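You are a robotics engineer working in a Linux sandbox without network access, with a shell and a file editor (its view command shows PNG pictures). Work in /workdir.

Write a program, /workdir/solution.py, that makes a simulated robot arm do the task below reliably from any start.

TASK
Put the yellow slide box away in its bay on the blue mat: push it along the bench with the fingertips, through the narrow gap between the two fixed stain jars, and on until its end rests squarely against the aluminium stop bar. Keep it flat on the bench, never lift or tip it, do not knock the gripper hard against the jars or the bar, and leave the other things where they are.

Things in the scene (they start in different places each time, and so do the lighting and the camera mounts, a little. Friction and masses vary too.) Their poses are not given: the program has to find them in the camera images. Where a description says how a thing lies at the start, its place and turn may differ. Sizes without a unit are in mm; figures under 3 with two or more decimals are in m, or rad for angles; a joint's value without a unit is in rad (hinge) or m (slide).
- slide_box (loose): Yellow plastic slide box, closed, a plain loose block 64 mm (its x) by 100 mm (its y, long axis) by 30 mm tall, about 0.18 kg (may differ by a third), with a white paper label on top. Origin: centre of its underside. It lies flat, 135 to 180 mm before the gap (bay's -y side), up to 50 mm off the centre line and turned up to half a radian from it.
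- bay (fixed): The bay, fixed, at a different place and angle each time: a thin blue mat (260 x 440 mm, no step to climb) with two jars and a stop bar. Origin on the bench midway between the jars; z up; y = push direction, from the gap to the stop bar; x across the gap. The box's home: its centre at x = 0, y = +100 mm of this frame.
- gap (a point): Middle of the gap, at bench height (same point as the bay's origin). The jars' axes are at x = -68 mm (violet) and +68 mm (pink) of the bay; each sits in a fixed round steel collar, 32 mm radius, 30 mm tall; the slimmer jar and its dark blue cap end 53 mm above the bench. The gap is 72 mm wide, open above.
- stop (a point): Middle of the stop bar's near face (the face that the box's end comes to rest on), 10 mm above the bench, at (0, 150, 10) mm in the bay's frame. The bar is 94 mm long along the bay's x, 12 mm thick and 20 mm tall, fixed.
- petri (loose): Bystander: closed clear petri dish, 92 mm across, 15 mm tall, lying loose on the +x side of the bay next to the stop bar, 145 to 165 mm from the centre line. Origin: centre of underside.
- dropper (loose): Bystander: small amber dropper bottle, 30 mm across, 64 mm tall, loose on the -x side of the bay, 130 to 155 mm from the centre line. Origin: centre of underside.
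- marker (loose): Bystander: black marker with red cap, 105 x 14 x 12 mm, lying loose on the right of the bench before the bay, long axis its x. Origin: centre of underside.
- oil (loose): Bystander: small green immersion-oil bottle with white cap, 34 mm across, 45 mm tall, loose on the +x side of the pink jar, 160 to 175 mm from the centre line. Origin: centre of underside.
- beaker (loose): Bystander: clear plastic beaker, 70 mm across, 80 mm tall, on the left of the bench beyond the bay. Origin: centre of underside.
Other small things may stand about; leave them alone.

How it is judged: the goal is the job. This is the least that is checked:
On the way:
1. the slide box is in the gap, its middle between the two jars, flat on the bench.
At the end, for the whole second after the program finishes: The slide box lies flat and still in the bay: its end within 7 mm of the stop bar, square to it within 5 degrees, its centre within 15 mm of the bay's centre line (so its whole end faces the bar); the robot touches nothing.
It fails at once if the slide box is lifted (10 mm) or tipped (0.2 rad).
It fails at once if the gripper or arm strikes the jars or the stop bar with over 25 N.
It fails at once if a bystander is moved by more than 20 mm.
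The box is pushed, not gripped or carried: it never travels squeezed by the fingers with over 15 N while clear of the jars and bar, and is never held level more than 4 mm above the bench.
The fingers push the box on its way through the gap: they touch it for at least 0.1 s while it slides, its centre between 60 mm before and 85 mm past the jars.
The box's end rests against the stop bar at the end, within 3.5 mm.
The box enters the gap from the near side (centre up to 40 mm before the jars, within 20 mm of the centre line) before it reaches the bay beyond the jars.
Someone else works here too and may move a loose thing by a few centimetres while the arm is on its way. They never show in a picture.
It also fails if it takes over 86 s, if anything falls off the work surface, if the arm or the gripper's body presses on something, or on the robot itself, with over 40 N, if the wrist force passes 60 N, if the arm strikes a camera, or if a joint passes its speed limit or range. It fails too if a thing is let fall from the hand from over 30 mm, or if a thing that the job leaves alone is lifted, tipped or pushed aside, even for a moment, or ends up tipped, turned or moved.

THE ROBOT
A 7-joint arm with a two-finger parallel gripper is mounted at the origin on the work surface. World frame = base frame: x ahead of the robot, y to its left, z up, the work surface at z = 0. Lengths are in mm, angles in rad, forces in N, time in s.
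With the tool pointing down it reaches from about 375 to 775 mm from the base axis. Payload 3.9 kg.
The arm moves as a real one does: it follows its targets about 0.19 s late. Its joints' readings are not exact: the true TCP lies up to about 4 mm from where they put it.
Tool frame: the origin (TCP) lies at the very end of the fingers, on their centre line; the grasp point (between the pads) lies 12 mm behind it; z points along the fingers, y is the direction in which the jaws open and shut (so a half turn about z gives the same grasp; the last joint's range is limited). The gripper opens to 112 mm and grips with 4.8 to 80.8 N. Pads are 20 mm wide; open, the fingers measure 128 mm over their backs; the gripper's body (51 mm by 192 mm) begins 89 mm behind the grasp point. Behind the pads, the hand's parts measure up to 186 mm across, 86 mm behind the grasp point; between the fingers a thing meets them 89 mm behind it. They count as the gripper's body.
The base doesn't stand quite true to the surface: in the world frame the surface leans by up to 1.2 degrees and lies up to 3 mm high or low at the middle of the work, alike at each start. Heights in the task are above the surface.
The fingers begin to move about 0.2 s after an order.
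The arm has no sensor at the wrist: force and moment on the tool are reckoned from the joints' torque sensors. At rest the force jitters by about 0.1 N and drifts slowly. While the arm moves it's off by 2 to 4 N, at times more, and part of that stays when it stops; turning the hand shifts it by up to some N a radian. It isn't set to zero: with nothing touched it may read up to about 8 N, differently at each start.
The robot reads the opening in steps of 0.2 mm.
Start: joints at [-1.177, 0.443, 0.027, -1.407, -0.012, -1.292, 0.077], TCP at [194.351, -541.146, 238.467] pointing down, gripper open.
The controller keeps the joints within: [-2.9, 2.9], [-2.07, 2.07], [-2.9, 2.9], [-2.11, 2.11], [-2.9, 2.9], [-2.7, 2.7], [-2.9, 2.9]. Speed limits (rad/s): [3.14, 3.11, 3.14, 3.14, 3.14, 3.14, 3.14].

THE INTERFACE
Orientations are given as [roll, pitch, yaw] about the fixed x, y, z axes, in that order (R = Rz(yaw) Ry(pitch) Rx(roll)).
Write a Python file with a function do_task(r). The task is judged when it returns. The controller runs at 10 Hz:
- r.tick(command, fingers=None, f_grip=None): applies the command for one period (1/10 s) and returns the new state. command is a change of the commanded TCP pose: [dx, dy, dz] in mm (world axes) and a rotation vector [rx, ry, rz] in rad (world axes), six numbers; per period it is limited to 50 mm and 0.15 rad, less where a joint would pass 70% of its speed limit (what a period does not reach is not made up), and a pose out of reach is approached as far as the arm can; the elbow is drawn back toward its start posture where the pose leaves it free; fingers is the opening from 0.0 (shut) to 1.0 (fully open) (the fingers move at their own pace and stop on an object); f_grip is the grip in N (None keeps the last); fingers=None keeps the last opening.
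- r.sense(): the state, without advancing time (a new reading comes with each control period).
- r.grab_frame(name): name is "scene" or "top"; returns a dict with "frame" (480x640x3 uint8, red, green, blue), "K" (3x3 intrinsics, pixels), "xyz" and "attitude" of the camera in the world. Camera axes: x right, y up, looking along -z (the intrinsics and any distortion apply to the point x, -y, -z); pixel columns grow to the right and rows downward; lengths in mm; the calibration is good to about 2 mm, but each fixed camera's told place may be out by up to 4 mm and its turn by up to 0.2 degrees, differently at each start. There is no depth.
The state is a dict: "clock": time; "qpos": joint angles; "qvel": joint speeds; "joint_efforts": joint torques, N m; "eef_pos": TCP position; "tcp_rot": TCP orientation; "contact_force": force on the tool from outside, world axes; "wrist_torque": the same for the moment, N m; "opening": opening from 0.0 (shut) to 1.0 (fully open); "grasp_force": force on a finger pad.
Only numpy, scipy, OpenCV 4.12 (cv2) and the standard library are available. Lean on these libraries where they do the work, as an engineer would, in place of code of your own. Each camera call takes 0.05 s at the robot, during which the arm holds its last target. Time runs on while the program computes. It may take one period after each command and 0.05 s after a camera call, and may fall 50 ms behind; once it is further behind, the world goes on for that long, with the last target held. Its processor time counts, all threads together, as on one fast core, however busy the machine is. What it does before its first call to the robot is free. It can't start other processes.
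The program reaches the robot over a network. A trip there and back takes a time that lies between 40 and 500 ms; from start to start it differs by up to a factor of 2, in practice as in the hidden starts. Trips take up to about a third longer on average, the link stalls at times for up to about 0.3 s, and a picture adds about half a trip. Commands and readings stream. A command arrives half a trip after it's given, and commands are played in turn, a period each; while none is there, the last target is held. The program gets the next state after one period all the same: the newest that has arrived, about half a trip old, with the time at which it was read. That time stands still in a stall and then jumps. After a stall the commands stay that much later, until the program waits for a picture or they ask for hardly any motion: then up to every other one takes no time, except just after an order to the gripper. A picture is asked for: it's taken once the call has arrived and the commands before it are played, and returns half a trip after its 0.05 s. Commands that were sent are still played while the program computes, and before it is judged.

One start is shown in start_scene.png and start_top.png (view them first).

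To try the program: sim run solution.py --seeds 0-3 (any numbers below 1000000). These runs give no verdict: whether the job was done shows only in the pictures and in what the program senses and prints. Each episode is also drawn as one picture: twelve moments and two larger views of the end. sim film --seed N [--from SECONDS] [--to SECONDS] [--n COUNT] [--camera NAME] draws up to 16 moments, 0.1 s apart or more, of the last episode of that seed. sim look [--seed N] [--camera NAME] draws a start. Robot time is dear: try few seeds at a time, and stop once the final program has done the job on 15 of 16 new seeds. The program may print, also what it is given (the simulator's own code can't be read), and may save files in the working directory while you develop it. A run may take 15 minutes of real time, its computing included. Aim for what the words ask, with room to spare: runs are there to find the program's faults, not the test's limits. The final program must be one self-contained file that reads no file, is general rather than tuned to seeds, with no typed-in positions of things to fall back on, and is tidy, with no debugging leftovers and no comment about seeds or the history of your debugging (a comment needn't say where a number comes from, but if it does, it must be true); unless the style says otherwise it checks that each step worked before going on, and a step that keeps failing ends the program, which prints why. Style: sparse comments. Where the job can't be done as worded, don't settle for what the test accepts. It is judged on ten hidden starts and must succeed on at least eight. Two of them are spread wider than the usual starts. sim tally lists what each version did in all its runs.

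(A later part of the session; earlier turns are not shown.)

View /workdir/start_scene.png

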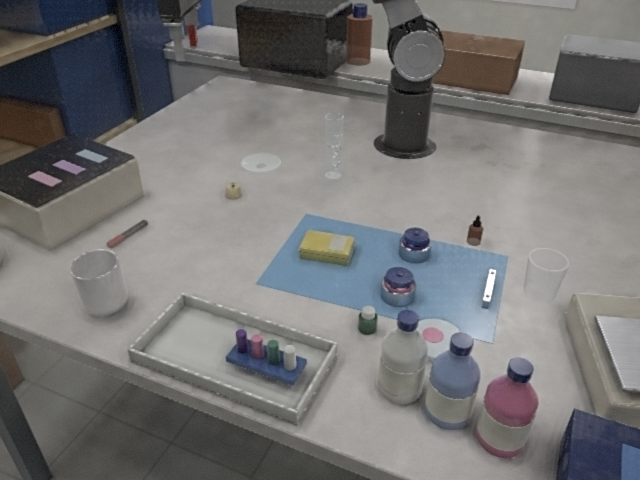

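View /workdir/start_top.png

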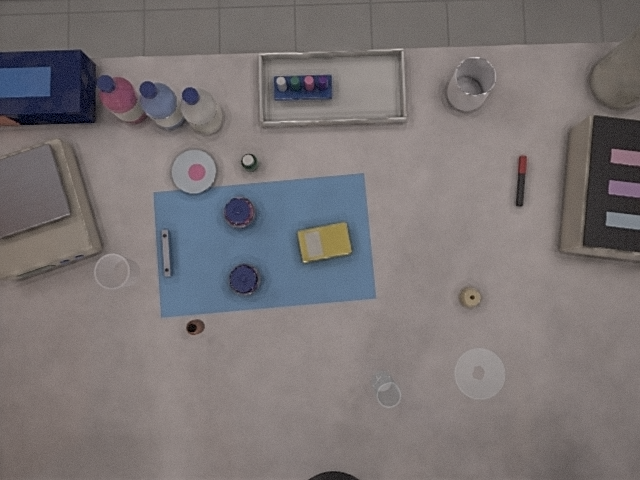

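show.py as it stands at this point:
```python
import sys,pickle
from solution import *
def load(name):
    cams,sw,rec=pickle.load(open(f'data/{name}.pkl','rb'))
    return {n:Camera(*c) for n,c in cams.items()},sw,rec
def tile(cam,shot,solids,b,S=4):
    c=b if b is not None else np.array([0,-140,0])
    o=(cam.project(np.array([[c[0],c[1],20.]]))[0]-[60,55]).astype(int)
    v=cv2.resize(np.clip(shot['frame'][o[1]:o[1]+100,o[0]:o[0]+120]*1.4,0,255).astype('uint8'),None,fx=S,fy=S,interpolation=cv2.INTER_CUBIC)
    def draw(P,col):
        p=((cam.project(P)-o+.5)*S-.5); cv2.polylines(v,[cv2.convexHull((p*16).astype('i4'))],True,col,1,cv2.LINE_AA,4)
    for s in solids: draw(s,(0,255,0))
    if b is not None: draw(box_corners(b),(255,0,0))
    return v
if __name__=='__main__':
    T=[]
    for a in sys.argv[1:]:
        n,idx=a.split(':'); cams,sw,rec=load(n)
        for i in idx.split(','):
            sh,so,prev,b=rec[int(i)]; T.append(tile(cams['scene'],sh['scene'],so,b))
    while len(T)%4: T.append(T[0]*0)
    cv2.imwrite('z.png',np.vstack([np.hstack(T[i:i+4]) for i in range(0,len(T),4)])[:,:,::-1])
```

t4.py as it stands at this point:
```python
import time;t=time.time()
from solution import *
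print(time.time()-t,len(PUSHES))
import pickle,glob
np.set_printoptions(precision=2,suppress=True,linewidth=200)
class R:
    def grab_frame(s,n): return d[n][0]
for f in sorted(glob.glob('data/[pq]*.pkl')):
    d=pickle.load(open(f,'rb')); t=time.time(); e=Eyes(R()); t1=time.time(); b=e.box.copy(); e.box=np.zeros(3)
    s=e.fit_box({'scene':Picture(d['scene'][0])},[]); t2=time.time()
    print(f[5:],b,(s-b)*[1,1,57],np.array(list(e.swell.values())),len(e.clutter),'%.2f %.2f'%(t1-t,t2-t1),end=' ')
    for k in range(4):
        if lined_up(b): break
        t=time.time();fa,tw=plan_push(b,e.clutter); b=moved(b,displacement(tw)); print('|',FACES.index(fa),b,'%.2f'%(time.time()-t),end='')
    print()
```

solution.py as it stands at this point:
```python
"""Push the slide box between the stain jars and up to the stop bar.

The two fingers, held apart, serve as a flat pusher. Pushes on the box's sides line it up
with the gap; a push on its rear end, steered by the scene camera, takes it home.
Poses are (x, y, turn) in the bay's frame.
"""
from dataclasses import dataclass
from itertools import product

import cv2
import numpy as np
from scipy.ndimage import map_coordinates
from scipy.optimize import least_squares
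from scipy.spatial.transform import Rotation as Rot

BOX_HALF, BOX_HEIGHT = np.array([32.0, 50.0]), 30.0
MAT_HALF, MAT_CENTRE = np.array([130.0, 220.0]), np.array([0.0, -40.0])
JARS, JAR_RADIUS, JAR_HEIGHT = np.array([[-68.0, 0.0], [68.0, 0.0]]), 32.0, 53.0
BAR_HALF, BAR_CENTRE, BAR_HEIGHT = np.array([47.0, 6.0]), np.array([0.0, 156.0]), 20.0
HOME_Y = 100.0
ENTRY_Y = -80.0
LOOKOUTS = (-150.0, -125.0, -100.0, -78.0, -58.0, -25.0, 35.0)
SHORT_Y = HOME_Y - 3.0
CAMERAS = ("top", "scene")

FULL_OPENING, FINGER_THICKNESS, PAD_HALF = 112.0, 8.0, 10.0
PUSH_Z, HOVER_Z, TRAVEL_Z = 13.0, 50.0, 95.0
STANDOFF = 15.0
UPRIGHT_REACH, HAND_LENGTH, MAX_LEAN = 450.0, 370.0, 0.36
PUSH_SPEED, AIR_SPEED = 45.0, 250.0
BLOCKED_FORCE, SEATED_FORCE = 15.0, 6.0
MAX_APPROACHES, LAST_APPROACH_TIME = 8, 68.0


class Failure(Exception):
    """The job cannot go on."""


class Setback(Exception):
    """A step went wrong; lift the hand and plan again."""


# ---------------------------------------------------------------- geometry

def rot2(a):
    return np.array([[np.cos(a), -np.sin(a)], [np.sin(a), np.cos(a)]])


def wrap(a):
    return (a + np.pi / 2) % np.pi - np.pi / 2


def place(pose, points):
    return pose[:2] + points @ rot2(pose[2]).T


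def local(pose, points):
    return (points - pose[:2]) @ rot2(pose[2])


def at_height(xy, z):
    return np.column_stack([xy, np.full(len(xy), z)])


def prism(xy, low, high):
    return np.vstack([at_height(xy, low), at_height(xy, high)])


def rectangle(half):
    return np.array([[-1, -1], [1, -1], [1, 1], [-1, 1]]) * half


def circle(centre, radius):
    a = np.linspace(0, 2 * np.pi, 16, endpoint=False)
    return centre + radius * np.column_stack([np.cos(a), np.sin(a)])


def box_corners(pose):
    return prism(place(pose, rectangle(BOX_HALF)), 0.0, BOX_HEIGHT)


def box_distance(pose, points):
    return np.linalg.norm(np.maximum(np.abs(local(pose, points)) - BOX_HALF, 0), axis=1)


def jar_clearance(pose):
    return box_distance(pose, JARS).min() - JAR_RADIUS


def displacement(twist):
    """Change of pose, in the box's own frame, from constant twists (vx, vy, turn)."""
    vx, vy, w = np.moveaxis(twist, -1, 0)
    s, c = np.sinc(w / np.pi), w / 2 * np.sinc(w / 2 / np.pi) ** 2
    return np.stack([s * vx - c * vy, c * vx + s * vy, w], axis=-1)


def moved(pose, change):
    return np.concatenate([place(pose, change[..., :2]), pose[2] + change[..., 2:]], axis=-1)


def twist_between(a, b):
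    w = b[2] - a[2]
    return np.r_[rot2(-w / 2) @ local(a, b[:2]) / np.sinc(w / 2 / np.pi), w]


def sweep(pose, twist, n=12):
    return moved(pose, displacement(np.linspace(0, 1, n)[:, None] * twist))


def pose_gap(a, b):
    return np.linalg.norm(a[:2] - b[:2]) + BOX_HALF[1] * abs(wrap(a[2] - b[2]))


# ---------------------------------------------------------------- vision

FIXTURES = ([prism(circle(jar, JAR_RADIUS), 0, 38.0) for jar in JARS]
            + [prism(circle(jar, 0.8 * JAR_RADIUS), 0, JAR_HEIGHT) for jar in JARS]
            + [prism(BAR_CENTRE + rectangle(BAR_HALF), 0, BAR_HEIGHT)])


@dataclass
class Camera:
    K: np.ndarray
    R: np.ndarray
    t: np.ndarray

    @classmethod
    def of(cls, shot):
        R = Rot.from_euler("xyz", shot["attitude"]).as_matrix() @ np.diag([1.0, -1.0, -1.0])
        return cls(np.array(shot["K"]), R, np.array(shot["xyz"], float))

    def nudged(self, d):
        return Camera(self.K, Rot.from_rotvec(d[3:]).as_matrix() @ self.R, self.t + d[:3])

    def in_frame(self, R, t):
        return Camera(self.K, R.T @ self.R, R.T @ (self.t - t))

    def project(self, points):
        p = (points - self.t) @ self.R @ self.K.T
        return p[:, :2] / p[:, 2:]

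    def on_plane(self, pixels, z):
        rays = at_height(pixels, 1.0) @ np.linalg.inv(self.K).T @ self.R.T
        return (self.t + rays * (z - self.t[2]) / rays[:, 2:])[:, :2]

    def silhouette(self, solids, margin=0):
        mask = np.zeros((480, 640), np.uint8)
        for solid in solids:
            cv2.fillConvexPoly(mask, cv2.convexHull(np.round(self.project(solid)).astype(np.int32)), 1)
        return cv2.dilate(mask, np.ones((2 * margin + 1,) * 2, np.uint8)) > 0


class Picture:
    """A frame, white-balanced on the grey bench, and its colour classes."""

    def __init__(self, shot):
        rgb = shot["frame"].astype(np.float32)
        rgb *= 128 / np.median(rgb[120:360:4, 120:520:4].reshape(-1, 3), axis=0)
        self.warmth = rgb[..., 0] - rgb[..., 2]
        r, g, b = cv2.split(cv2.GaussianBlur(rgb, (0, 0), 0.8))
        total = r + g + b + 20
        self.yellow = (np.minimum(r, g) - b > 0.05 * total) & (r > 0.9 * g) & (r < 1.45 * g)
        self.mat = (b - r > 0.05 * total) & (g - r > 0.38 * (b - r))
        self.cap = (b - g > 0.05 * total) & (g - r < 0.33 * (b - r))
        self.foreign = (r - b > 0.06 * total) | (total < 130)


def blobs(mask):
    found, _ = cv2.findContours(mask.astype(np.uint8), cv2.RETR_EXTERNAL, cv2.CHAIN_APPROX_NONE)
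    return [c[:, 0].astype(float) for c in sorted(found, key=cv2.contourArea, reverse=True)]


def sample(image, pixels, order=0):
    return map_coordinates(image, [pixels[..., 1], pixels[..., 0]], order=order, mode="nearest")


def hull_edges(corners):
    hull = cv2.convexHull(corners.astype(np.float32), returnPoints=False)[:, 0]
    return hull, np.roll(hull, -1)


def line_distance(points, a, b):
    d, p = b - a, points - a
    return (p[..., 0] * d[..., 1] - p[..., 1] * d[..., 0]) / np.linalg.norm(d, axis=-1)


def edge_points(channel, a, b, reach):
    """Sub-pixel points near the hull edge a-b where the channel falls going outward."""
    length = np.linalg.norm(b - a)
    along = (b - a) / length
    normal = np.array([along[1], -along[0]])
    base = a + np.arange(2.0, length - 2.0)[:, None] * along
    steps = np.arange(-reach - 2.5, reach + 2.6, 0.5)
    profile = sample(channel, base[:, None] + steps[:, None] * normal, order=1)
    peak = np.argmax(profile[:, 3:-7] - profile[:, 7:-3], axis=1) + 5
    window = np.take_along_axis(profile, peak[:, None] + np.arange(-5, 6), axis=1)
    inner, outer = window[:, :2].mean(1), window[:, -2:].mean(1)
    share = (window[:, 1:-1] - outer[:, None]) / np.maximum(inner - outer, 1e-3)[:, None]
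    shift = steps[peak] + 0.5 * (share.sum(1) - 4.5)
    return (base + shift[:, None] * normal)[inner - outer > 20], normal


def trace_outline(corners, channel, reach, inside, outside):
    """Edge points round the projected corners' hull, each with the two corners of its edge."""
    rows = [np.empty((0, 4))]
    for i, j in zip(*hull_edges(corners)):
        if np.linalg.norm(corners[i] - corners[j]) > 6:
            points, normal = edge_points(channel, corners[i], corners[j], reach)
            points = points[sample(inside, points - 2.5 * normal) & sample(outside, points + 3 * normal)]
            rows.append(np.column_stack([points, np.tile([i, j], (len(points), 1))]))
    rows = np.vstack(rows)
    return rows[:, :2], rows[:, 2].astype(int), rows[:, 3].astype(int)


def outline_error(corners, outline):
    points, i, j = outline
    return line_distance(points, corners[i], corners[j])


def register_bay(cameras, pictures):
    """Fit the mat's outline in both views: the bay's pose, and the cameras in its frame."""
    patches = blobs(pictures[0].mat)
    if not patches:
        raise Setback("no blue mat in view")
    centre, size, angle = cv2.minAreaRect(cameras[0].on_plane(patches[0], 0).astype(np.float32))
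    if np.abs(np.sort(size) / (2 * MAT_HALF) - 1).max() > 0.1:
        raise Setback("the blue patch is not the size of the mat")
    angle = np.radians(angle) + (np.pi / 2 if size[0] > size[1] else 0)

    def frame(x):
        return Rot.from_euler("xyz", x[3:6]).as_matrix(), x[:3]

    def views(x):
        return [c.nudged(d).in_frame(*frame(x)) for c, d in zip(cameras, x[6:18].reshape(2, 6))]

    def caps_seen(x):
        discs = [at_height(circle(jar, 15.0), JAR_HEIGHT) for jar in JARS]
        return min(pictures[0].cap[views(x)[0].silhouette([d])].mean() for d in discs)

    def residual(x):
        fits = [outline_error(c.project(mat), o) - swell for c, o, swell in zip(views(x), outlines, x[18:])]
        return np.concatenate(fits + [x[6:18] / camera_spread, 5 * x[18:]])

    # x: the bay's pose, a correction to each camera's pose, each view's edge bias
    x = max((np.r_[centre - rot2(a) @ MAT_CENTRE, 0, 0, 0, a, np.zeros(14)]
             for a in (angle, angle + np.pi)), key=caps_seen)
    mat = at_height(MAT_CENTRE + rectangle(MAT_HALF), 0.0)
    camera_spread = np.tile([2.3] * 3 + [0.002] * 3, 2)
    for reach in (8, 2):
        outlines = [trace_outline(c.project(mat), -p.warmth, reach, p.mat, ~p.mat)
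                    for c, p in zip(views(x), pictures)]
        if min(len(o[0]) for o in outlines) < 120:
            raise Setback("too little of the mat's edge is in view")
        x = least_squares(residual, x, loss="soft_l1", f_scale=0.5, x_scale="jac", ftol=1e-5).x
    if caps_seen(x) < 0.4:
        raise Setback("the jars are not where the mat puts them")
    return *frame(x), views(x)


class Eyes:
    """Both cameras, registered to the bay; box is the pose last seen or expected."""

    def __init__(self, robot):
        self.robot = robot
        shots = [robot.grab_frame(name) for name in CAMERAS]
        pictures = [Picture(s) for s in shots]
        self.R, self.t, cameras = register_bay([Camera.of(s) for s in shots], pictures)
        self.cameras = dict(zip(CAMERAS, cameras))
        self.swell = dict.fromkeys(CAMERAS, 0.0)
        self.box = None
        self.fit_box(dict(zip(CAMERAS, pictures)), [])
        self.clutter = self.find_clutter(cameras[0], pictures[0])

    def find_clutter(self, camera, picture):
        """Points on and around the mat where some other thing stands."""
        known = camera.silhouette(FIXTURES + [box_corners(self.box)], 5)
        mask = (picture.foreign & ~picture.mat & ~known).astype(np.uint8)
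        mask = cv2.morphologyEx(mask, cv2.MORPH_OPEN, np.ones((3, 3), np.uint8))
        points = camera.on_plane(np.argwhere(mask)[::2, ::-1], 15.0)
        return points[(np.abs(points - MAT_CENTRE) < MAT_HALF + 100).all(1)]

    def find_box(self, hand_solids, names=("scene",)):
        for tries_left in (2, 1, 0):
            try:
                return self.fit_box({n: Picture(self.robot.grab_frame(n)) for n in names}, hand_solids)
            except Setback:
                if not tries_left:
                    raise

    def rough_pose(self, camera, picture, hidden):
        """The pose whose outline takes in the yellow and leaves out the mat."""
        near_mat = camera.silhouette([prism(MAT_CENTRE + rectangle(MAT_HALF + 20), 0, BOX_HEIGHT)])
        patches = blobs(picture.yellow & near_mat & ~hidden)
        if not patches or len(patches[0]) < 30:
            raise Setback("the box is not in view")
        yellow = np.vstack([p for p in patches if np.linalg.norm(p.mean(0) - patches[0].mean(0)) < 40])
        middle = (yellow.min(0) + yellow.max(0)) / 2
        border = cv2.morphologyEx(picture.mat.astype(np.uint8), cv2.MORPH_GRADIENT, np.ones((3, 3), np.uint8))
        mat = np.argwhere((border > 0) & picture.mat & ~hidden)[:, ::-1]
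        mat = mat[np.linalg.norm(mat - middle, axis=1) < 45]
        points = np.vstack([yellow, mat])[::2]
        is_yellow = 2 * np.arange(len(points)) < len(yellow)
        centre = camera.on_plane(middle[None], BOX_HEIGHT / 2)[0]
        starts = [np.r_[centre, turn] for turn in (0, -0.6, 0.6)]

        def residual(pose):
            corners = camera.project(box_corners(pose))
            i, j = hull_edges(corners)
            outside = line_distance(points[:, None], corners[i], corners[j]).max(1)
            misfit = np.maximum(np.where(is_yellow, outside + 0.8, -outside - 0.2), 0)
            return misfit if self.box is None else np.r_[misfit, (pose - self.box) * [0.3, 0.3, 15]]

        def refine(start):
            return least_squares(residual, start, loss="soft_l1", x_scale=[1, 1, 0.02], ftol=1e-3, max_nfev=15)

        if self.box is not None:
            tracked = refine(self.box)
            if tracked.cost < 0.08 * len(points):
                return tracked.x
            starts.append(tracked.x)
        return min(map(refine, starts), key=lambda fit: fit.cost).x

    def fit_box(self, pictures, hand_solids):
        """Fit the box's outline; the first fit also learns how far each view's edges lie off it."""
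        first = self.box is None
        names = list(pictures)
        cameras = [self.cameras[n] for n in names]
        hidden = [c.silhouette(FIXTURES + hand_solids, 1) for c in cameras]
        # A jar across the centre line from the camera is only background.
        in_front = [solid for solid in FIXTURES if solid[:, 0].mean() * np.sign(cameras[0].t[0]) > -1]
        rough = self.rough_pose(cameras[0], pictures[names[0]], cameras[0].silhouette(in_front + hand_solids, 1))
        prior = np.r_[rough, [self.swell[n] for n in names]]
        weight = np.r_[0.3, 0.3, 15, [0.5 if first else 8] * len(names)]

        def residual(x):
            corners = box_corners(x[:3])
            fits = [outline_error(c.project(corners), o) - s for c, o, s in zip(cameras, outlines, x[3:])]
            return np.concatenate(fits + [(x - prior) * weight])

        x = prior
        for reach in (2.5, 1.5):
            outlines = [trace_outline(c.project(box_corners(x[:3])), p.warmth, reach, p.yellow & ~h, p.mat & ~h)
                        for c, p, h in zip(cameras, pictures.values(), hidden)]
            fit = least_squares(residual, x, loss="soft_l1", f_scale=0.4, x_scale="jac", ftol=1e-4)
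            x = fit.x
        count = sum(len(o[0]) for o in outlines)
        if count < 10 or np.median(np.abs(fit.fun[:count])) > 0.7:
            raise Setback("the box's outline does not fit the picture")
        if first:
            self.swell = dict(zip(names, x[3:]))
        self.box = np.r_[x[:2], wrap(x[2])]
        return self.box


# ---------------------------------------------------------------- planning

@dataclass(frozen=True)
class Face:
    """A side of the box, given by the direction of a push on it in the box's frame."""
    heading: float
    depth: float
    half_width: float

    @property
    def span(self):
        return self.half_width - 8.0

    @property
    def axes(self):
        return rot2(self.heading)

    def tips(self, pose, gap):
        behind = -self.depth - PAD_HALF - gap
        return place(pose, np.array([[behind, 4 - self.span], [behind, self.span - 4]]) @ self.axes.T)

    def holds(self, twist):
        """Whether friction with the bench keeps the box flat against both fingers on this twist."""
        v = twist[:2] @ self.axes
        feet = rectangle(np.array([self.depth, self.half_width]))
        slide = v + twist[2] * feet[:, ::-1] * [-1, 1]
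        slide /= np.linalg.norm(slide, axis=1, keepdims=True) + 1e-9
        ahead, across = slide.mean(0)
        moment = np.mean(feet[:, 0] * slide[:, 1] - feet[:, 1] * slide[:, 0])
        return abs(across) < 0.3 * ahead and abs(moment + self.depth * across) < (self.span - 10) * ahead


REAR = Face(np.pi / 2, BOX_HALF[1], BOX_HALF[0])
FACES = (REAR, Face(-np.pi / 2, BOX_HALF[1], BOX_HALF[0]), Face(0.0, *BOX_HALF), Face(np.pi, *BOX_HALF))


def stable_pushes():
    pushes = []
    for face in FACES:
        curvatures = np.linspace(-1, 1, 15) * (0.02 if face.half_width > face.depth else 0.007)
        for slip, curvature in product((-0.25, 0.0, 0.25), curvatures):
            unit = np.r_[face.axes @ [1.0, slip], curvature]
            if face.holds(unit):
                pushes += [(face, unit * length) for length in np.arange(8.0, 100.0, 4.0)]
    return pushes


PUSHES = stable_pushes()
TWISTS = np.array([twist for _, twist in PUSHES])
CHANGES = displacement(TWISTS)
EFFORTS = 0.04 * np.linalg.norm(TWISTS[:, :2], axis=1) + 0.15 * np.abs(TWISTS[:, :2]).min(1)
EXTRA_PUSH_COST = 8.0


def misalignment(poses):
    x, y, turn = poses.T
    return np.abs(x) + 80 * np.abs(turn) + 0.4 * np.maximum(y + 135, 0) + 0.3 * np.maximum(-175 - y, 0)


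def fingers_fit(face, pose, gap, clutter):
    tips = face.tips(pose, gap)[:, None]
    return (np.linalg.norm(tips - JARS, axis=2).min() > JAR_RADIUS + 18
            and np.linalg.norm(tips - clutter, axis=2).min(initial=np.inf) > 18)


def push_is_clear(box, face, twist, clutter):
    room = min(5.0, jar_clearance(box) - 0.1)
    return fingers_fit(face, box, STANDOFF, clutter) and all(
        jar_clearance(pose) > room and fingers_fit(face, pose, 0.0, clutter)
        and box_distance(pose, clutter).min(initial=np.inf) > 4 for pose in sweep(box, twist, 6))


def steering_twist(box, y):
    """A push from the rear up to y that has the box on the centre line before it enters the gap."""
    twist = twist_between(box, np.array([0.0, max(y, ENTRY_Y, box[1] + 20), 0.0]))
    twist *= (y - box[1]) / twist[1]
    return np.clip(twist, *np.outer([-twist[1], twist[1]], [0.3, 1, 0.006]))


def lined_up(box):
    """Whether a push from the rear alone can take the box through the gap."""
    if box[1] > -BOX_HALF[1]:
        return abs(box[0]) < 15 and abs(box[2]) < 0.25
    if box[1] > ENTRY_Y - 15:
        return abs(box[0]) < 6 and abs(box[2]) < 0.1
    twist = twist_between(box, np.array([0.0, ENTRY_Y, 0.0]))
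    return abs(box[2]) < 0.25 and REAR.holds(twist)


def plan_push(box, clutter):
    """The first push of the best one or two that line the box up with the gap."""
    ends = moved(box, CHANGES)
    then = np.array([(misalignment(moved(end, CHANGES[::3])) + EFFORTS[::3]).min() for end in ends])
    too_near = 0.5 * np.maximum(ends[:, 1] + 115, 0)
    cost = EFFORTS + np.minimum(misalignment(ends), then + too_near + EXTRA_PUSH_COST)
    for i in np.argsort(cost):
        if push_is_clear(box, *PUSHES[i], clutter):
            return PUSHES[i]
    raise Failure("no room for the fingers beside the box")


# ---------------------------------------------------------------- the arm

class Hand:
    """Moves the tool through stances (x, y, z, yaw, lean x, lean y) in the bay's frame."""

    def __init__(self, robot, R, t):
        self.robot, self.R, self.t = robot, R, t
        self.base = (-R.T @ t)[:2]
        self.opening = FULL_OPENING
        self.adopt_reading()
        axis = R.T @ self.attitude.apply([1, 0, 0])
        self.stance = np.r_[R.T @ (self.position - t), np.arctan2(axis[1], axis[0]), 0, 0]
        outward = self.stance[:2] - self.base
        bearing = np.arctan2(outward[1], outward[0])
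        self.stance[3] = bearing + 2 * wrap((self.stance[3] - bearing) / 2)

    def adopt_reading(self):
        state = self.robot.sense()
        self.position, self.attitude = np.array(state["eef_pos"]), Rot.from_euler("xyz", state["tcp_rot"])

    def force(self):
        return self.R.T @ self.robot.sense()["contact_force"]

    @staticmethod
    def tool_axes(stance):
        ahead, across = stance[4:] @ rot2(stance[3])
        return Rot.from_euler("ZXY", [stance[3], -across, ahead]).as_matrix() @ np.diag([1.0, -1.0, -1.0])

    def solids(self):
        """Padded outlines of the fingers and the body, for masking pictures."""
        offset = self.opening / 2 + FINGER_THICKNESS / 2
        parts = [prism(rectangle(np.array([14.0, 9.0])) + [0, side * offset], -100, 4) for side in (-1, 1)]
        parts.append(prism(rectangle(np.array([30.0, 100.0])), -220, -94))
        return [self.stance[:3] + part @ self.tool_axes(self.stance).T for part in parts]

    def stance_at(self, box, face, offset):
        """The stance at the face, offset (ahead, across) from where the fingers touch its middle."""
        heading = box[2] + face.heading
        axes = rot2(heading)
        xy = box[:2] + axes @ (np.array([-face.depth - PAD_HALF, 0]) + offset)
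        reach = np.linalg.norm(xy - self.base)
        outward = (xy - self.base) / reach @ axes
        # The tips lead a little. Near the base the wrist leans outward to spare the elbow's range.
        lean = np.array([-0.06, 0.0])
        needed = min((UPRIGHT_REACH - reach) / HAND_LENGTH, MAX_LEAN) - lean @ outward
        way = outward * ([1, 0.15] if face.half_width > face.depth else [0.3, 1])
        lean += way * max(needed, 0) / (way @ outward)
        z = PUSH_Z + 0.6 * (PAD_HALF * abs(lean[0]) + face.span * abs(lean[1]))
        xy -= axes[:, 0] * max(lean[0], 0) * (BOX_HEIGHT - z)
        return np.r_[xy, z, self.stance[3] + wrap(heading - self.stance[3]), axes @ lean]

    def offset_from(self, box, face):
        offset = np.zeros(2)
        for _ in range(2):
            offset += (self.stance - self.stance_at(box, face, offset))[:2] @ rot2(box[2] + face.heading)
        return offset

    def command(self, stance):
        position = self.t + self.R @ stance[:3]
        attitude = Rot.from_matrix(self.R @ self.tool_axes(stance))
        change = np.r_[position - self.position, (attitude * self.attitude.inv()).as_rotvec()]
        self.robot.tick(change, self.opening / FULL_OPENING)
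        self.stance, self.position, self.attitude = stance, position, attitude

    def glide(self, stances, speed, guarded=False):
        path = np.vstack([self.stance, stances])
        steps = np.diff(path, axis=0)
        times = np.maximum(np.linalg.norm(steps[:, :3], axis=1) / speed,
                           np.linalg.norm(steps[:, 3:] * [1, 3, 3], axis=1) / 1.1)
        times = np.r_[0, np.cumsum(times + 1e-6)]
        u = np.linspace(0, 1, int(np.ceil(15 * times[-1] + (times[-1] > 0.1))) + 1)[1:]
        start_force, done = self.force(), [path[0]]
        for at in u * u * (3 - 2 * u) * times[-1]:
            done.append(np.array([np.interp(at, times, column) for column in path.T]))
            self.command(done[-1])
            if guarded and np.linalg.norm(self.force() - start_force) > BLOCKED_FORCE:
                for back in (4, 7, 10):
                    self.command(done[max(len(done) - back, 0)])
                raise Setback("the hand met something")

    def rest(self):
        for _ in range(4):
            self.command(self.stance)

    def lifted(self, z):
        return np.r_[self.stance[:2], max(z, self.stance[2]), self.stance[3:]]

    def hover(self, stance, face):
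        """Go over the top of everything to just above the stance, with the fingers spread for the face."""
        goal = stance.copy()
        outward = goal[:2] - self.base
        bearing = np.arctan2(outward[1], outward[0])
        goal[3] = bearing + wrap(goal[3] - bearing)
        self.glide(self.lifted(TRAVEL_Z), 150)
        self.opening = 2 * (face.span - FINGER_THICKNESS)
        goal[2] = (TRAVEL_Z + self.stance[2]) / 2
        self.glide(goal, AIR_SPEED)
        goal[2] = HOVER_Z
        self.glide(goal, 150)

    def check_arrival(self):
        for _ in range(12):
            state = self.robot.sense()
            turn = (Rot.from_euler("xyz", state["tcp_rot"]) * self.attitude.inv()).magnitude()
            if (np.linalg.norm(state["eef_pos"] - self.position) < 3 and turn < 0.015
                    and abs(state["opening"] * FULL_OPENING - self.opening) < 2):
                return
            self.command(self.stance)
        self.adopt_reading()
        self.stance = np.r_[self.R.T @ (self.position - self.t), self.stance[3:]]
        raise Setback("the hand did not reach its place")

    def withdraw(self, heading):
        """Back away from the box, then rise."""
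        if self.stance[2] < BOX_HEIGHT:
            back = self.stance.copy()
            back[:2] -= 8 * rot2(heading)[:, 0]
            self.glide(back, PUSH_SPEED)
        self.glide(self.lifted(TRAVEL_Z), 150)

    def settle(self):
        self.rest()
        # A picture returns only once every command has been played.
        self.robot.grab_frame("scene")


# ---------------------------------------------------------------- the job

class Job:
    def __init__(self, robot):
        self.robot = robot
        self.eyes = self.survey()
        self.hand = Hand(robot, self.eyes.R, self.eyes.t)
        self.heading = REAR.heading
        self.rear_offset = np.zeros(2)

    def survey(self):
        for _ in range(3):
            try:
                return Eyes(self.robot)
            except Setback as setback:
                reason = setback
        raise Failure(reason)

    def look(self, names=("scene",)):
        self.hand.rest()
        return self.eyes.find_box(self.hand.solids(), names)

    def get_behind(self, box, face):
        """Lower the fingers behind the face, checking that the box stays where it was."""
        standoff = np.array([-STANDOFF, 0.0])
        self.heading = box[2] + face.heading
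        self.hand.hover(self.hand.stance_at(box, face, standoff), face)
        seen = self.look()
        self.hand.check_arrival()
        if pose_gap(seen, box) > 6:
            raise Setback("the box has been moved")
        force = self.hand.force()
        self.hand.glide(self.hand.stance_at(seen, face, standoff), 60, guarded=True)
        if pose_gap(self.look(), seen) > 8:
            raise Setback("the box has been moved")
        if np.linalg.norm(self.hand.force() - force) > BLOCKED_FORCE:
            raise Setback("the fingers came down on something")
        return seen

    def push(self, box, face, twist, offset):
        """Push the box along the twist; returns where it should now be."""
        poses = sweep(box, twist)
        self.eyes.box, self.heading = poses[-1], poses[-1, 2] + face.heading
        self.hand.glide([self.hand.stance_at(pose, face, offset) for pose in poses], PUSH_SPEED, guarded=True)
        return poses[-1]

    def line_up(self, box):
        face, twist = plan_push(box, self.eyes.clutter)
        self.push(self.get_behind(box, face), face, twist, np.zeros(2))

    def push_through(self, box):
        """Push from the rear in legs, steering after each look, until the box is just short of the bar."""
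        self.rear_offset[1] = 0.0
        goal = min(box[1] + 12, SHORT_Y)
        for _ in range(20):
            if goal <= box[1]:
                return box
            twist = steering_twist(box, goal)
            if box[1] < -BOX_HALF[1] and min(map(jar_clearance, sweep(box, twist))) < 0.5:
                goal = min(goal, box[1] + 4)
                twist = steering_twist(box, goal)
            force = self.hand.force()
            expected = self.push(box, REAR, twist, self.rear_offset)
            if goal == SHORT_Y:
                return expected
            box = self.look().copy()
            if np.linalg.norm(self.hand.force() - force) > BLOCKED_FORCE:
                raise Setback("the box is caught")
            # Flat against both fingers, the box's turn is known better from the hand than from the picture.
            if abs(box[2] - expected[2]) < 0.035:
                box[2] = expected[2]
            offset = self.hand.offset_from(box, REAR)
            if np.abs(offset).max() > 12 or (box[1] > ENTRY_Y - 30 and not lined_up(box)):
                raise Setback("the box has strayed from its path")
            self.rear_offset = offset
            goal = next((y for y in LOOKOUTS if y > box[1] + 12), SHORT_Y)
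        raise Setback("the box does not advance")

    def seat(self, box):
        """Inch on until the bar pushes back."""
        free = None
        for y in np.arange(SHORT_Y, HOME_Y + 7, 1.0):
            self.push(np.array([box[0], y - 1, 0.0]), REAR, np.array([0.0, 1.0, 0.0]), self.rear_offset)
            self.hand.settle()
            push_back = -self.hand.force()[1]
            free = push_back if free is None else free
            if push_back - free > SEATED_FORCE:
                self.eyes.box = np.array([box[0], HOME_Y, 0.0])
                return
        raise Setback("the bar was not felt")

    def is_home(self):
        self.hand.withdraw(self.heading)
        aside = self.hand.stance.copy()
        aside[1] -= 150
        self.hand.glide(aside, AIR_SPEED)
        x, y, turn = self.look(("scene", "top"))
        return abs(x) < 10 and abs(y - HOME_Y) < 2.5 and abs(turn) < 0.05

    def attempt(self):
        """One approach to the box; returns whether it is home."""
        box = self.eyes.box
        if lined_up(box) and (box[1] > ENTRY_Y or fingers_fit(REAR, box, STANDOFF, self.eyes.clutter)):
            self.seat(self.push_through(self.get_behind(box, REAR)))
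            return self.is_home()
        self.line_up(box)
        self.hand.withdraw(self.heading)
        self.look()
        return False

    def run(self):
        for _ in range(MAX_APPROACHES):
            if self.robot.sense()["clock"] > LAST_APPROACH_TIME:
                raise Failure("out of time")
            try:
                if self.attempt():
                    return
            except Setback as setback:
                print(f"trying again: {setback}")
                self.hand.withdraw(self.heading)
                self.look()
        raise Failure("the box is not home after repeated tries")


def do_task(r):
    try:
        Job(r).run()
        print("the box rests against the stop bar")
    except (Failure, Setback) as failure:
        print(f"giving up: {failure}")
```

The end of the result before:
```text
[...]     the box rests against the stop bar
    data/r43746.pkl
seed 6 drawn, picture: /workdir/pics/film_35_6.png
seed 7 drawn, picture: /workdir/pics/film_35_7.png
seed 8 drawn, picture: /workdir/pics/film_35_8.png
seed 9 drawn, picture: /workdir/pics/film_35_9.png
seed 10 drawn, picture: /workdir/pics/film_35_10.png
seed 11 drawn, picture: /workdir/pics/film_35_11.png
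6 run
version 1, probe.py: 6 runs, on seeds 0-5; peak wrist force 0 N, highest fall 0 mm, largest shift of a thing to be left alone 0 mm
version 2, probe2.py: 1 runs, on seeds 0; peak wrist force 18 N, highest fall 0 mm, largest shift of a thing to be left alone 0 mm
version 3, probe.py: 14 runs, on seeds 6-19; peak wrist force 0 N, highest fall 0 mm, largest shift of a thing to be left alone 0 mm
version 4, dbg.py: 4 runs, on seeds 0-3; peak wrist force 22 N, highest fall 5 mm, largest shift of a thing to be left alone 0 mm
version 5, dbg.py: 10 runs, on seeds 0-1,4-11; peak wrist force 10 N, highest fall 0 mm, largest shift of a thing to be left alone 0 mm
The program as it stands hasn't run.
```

```bash
cd /workdir; cat > t6.py <<'E'
from show import *
import glob
rows=[]
for f in glob.glob('data/r*.pkl'):
    cams,sw,rec=load(f[5:-4]); c=cams['scene']
    for sh,so,prev,b in rec:
        if not so: continue
        m=c.silhouette([box_corners(prev)]); rows.append((round(1-c.silhouette(so,1)[m].mean(),2),b is not None,round(so[0][:,2].min()),f[5:-4]))
print(sorted(set(rows))[:45])
E
python3 t6.py; python3 show.py r42729:1,2,5 r47214:2
```

View /workdir/z.png

```text
[(np.float64(0.29), True, 9, 'r52104'), (np.float64(0.3), True, 9, 'r54075'), (np.float64(0.35), True, 9, 'r52676'), (np.float64(0.39), True, 9, 'r44783'), (np.float64(0.4), False, 9, 'r42729'), (np.float64(0.4), True, 9, 'r47214'), (np.float64(0.41), False, 9, 'r42729'), (np.float64(0.42), False, 9, 'r42729'), (np.float64(0.57), True, 9, 'r52104'), (np.float64(0.58), True, 9, 'r45788'), (np.float64(0.59), True, 45, 'r52676'), (np.float64(0.6), True, 45, 'r54075'), (np.float64(0.61), True, 9, 'r45788'), (np.float64(0.61), True, 45, 'r44783'), (np.float64(0.64), True, 9, 'r45788'), (np.float64(0.64), True, 45, 'r47214'), (np.float64(0.65), True, 9, 'r45788'), (np.float64(0.65), True, 9, 'r52104'), (np.float64(0.66), True, 9, 'r52104'), (np.float64(0.66), True, 45, 'r42729'), (np.float64(0.67), True,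 9, 'r45788'), (np.float64(0.67), True, 9, 'r52104'), (np.float64(0.68), True, 9, 'r45788'), (np.float64(0.68), True, 9, 'r52104'), (np.float64(0.68), True, 45, 'r42729'), (np.float64(0.69), True, 9, 'r45788'), (np.float64(0.69), True, 9, 'r52104'), (np.float64(0.72), True, 9, 'r52104'), (np.float64(0.73), True, 9, 'r52104'), (np.float64(0.76), True, 9, 'r45788'), (np.float64(0.77), True, 9, 'r45788'), (np.float64(0.78), True, 9, 'r43746'), (np.float64(0.79), True, 8, 'r43746'), (np.float64(0.79), True, 9, 'r43746'), (np.float64(0.8), True, 8, 'r43746'), (np.float64(0.81), True, 9, 'r43746'), (np.float64(0.82), True, 9, 'r48522'), (np.float64(0.82), True, 9, 'r54075'), (np.float64(0.83), True, 8, 'r44783'), (np.float64(0.83), True, 9, 'r47993'), (np.float64(0.83), True, 9, 'r48522'), (np.float64(0.83), True, 9, 'r52676'), (np.float64(0.83), True, 9, 'r54033'), (np.float64(0.83), True, 9, 'r54075'), (np.float64(0.84), True, 8, 'r44783')]
```

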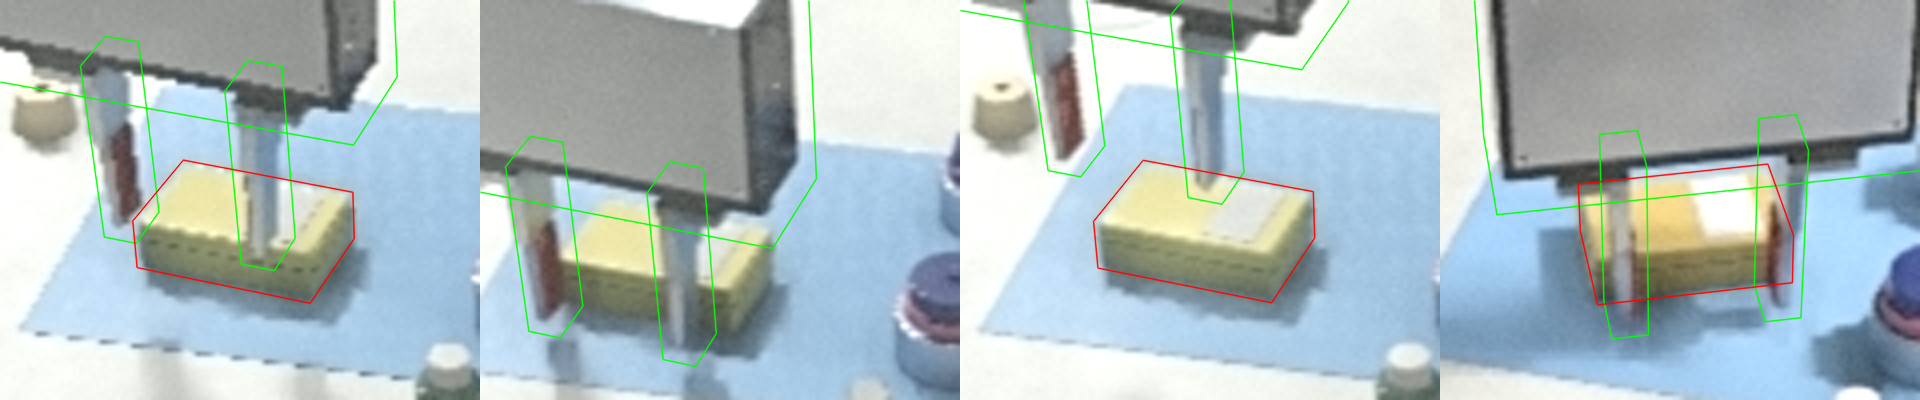

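```bash
cd /workdir; python3 - <<'E'
s=open('solution.py').read()
s=s.replace('''        return min(map(refine, starts), key=lambda fit: fit.cost).x
''','''        best = min(map(refine, starts), key=lambda fit: fit.cost)
        if np.mean(best.fun[:len(points)] > 1.5) > 0.12:
            raise Setback("the yellow patch is not the shape of the box")
        return best.x
''')
s=s.replace('''        count = sum(len(o[0]) for o in outlines)
        if count < 10 or np.median(np.abs(fit.fun[:count])) > 0.7:
            raise Setback("the box's outline does not fit the picture")
''','')
s=s.replace('''            fit = least_squares(residual, x, loss="soft_l1", f_scale=0.4, x_scale="jac", ftol=1e-4)
            x = fit.x
''','''            x = least_squares(residual, x, loss="soft_l1", f_scale=0.4, x_scale="jac", ftol=1e-4).x
''')
s=s.replace("[inner - outer > 20]","[inner - outer > 15]")
open('solution.py','w').write(s)
E
cat > t7.py <<'E'
from show import *
import glob,solution as S
np.set_printoptions(precision=1,suppress=True,linewidth=200)
rng=np.random.default_rng(0)
cnt=[];to=S.trace_outline
def tr(*a): o=to(*a); cnt.append(len(o[0])); return o
S.trace_outline=tr
rp=Eyes.rough_pose;RP=[]
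def r_(*a): RP.append(rp(*a)); return RP[-1]
Eyes.rough_pose=r_
N=0;D=[]
for f in sorted(glob.glob('data/r*.pkl')):
    cams,sw,rec=load(f[5:-4]); e=Eyes.__new__(Eyes); e.cameras=cams; e.swell=sw
    for i,(sh,so,prev,b) in enumerate(rec[:22]):
        if not so or abs(prev[2])>1 or f[5:-4] in('r45788','r52104'): continue
        P={'scene':Picture(sh['scene'])};N+=1
        def g(x):
            e.box=x
            try: return e.fit_box(P,so)
            except Setback as z: return np.full(3,np.nan)
        r0=g(prev);c=cnt[-1];ro=RP[-1]-r0;D.append(ro*[1,1,57])
        a=rng.uniform(0,7);r1=g(prev+[35*np.cos(a),35*np.sin(a),rng.uniform(-.3,.3)])
        if c<20 or not pose_gap(r0,prev)<4.5 or not pose_gap(r1,r0)<2.5: print(f,i,c,r0*[1,1,57],(r0-prev)*[1,1,57],ro*[1,1,57],(r1-r0)*[1,1,57])
print(N,np.nanmean(D,0),np.nanstd(D,0))
E
OMP_NUM_THREADS=1 python3 t7.py; OMP_NUM_THREADS=1 python3 t4.py | cut -c1-150
```

```text
data/r42341.pkl 8 22 [ -0.7 -23.    0.4] [-0.7  2.   0.4] [-1.6 -1.1 -0.4] [ 1.2 -2.7 -1.8]
data/r42729.pkl 2 6 [  38.  -164.4   -7.5] [ 0.6 -1.3  0.4] [-0.6  1.3 -0.4] [-1.7 -1.2  3.3]
data/r42729.pkl 3 5 [  37.9 -163.8   -7.5] [ 0.5 -0.7  0.3] [-0.5  0.6 -0.4] [-4.  -1.6 -4.2]
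data/r42729.pkl 4 6 [  37.8 -163.5   -7.7] [ 0.3 -0.4  0.2] [-0.3  0.4 -0.2] [2.6 2.9 9.2]
data/r42729.pkl 7 5 [  37.3 -164.    -7.1] [ 0.2 -0.8  0.2] [-0.2  0.8 -0.2] [0.4 1.6 5.5]
data/r42729.pkl 8 5 [  38.3 -163.6   -6.9] [ 1.2 -0.4  0.4] [-1.2  0.4 -0.4] [-0.1 -1.6 -5.7]
data/r42729.pkl 9 5 [  37.8 -163.6   -7. ] [ 0.7 -0.5  0.3] [-0.7  0.5 -0.3] [-15.    1.1  12.7]
data/r42729.pkl 12 8 [  37.9 -163.6   -7.5] [ 0.6 -0.2  0.2] [-0.6  0.2 -0.2] [-0.7 -1.3 -5.1]
data/r42729.pkl 13 3 [  37.4 -164.1   -7.5] [ 0.2 -0.8  0.2] [-0.2  0.8 -0.2] [-16.    3.7  13.7]
data/r42729.pkl 14 5 [  37.7 -163.8   -7.4] [ 0.5 -0.5  0.2] [-0.5  0.5 -0.2] [-0.7  1.1  5.4]
data/r42729.pkl 17 7 [  37.2 -163.8   -6.8] [ 0.2 -0.6  0.6] [-0.2  0.6 -0.6] [  0.6  -1.1 -13.9]
data/r42729.pkl 18 6 [  37.7 -163.6   -7.1] [ 0.7 -0.4  0.3] [-0.7  0.4 -0.3] [ -4.2  -2.5 -10.8]
data/r42729.pkl 19 5 [  37.8 -163.8   -7.1] [ 0.8 -0.6  0.3] [-0.8  0.6 -0.3] [-11.5   3.   10.8]
data/r42729.pkl 21 26 [  36.7 -163.3   -6.9] [-0.4 -0.6 -0. ] [-0.8  1.1 -0. ] [ 1.1 -0.4 -2.7]
data/r43746.pkl 3 91 [  -4.1 -142.6    0.8] [-4.1  1.6 -1.2] [ 1.9 -0.8 -0.4] [0.  0.  0.1]
data/r43746.pkl 6 54 [  -2.4 -134.8    0.3] [ 0.8 -4.7 -0.5] [-0.7  2.6  1.8] [ 0.  -0.4 -0. ]
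data/r44783.pkl 10 29 [ -0.4 -56.7   0.2] [-0.4  1.3  0.2] [ 0.1 -0.8 -0.3] [-0.7  2.1  1.6]
data/r47214.pkl 2 24 [  20.5 -138.    24.1] [-0.7  0.7  0.3] [ 0.7 -0.7 -0.3] [ 1.3 -2.   1. ]
data/r47993.pkl 12 19 [ -0.4 -25.3   1.8] [-0.4 -0.3  1.8] [-2.2 -0.  -0.1] [ 0.5 -1.1 -1.5]
data/r48522.pkl 6 89 [  -2.5 -128.2    0.5] [ 0.5 -4.9 -0.6] [0.1 1.1 0.2] [ 0.  -0.1  0. ]
131 [-0.6  0.1 -0. ] [1.  1.2 0.8]
0.5858798027038574 2576
p0.pkl [ -40.7  -160.55   -0.34] [0.49 0.27 0.17] [ 0.01 -0.72] 239 0.25 0.11 | 2 [  -1.47 -167.26    0.  ] 0.15
p1.pkl [  10.41 -146.98   -0.44] [-0.48  0.42  0.07] [-0.1  -0.79] 332 0.20 0.12 | 3 [ -23.98 -136.82   -0.13] 0.15| 2 [  -0.05 -138.36    0.  ] 0.19
p2.pkl [ -18.72 -161.18   -0.09] [-0.15 -0.12  0.04] [ 0.09 -0.68] 265 0.25 0.08 
p3.pkl [  31.72 -138.77    0.23] [-0.29 -0.08 -0.12] [-0.07 -0.79] 93 0.27 0.11 | 3 [  -0.04 -141.73   -0.04] 0.16
p4.pkl [  43.07 -157.73   -0.02] [ 0.34 -0.34 -0.28] [-0.04 -0.82] 246 0.17 0.11 | 3 [  -0.92 -156.74   -0.02] 0.14
p5.pkl [ -44.42 -163.02   -0.46] [-0.04  0.65  0.06] [-0.34 -0.77] 378 0.19 0.10 | 2 [  -3.55 -162.27    0.  ] 0.15
q403075.pkl [ -20.03 -141.22    0.32] [ 0.26 -0.44  0.28] [ 0.05 -0.78] 96 0.22 0.12 | 2 [  -1.31 -132.77    0.04] 0.15
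q410727.pkl [   7.4  -173.39   -0.16] [-0.14  0.31 -0.09] [-0.24 -0.71] 161 0.22 0.10 
q412361.pkl [ -35.2  -138.39   -0.38] [ 0.05  0.63 -0.26] [-0.18 -0.82] 129 0.19 0.14 | 2 [   0.03 -144.47    0.03] 0.14
q413507.pkl [  21.39 -138.58    0.42] [-0.09  0.41  0.26] [ 0.03 -0.79] 123 0.23 0.10 | 3 [  -4.25 -151.4     0.02] 0.16
q416825.pkl [  12.47 -178.94    0.36] [ 0.43 -0.29  0.85] [ 0.15 -0.59] 166 0.21 0.10 | 2 [  19.52 -174.67    0.24] 0.14
q424498.pkl [  47.02 -154.71    0.08] [ 0.68  0.57 -0.06] [ 0.19 -0.8 ] 140 0.19 0.09 | 3 [  -0.94 -155.15   -0.06] 0.14
q425222.pkl [ -15.13 -170.17   -0.39] [ 0.49  1.45 -0.02] [-0.23 -0.8 ] 146 0.21 0.10 | 2 [  11.81 -177.57   -0.15] 0.14
q435970.pkl [  13.82 -155.33    0.22] [ 0.19 -0.12  0.41] [ 0.02 -0.57] 228 0.19 0.11 
q436556.pkl [  36.94 -162.85   -0.13] [-0.05  0.03  0.83] [-0.06 -0.92] 277 0.19 0.10 | 3 [   1.06 -160.02   -0.03] 0.15
q437056.pkl [ -18.99 -147.62    0.04] [-0.02  0.08  0.05] [ 0.01 -0.86] 68 0.19 0.09 | 2 [   1.01 -147.4    -0.02] 0.15
q438699.pkl [ -41.97 -137.21   -0.5 ] [-0.11  0.13 -0.2 ] [-0.03 -0.83] 134 0.23 0.10 | 2 [   0.25 -147.85    0.  ] 0.14
q440957.pkl [ -34.86 -174.14   -0.12] [-0.13  0.27  0.1 ] [-0.01 -0.79] 174 0.23 0.09 | 2 [   1.04 -176.57   -0.02] 0.15
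q442592.pkl [  49.27 -151.56   -0.17] [-0.27 -0.11 -0.04] [-0.28 -0.85] 257 0.20 0.10 | 3 [   1.56 -146.67   -0.03] 0.14
q443794.pkl [ -28.16 -162.73    0.12] [ 0.15  0.1  -0.22] [-0.06 -0.6 ] 281 0.22 0.10 | 2 [  -0.24 -160.62    0.04] 0.15
```

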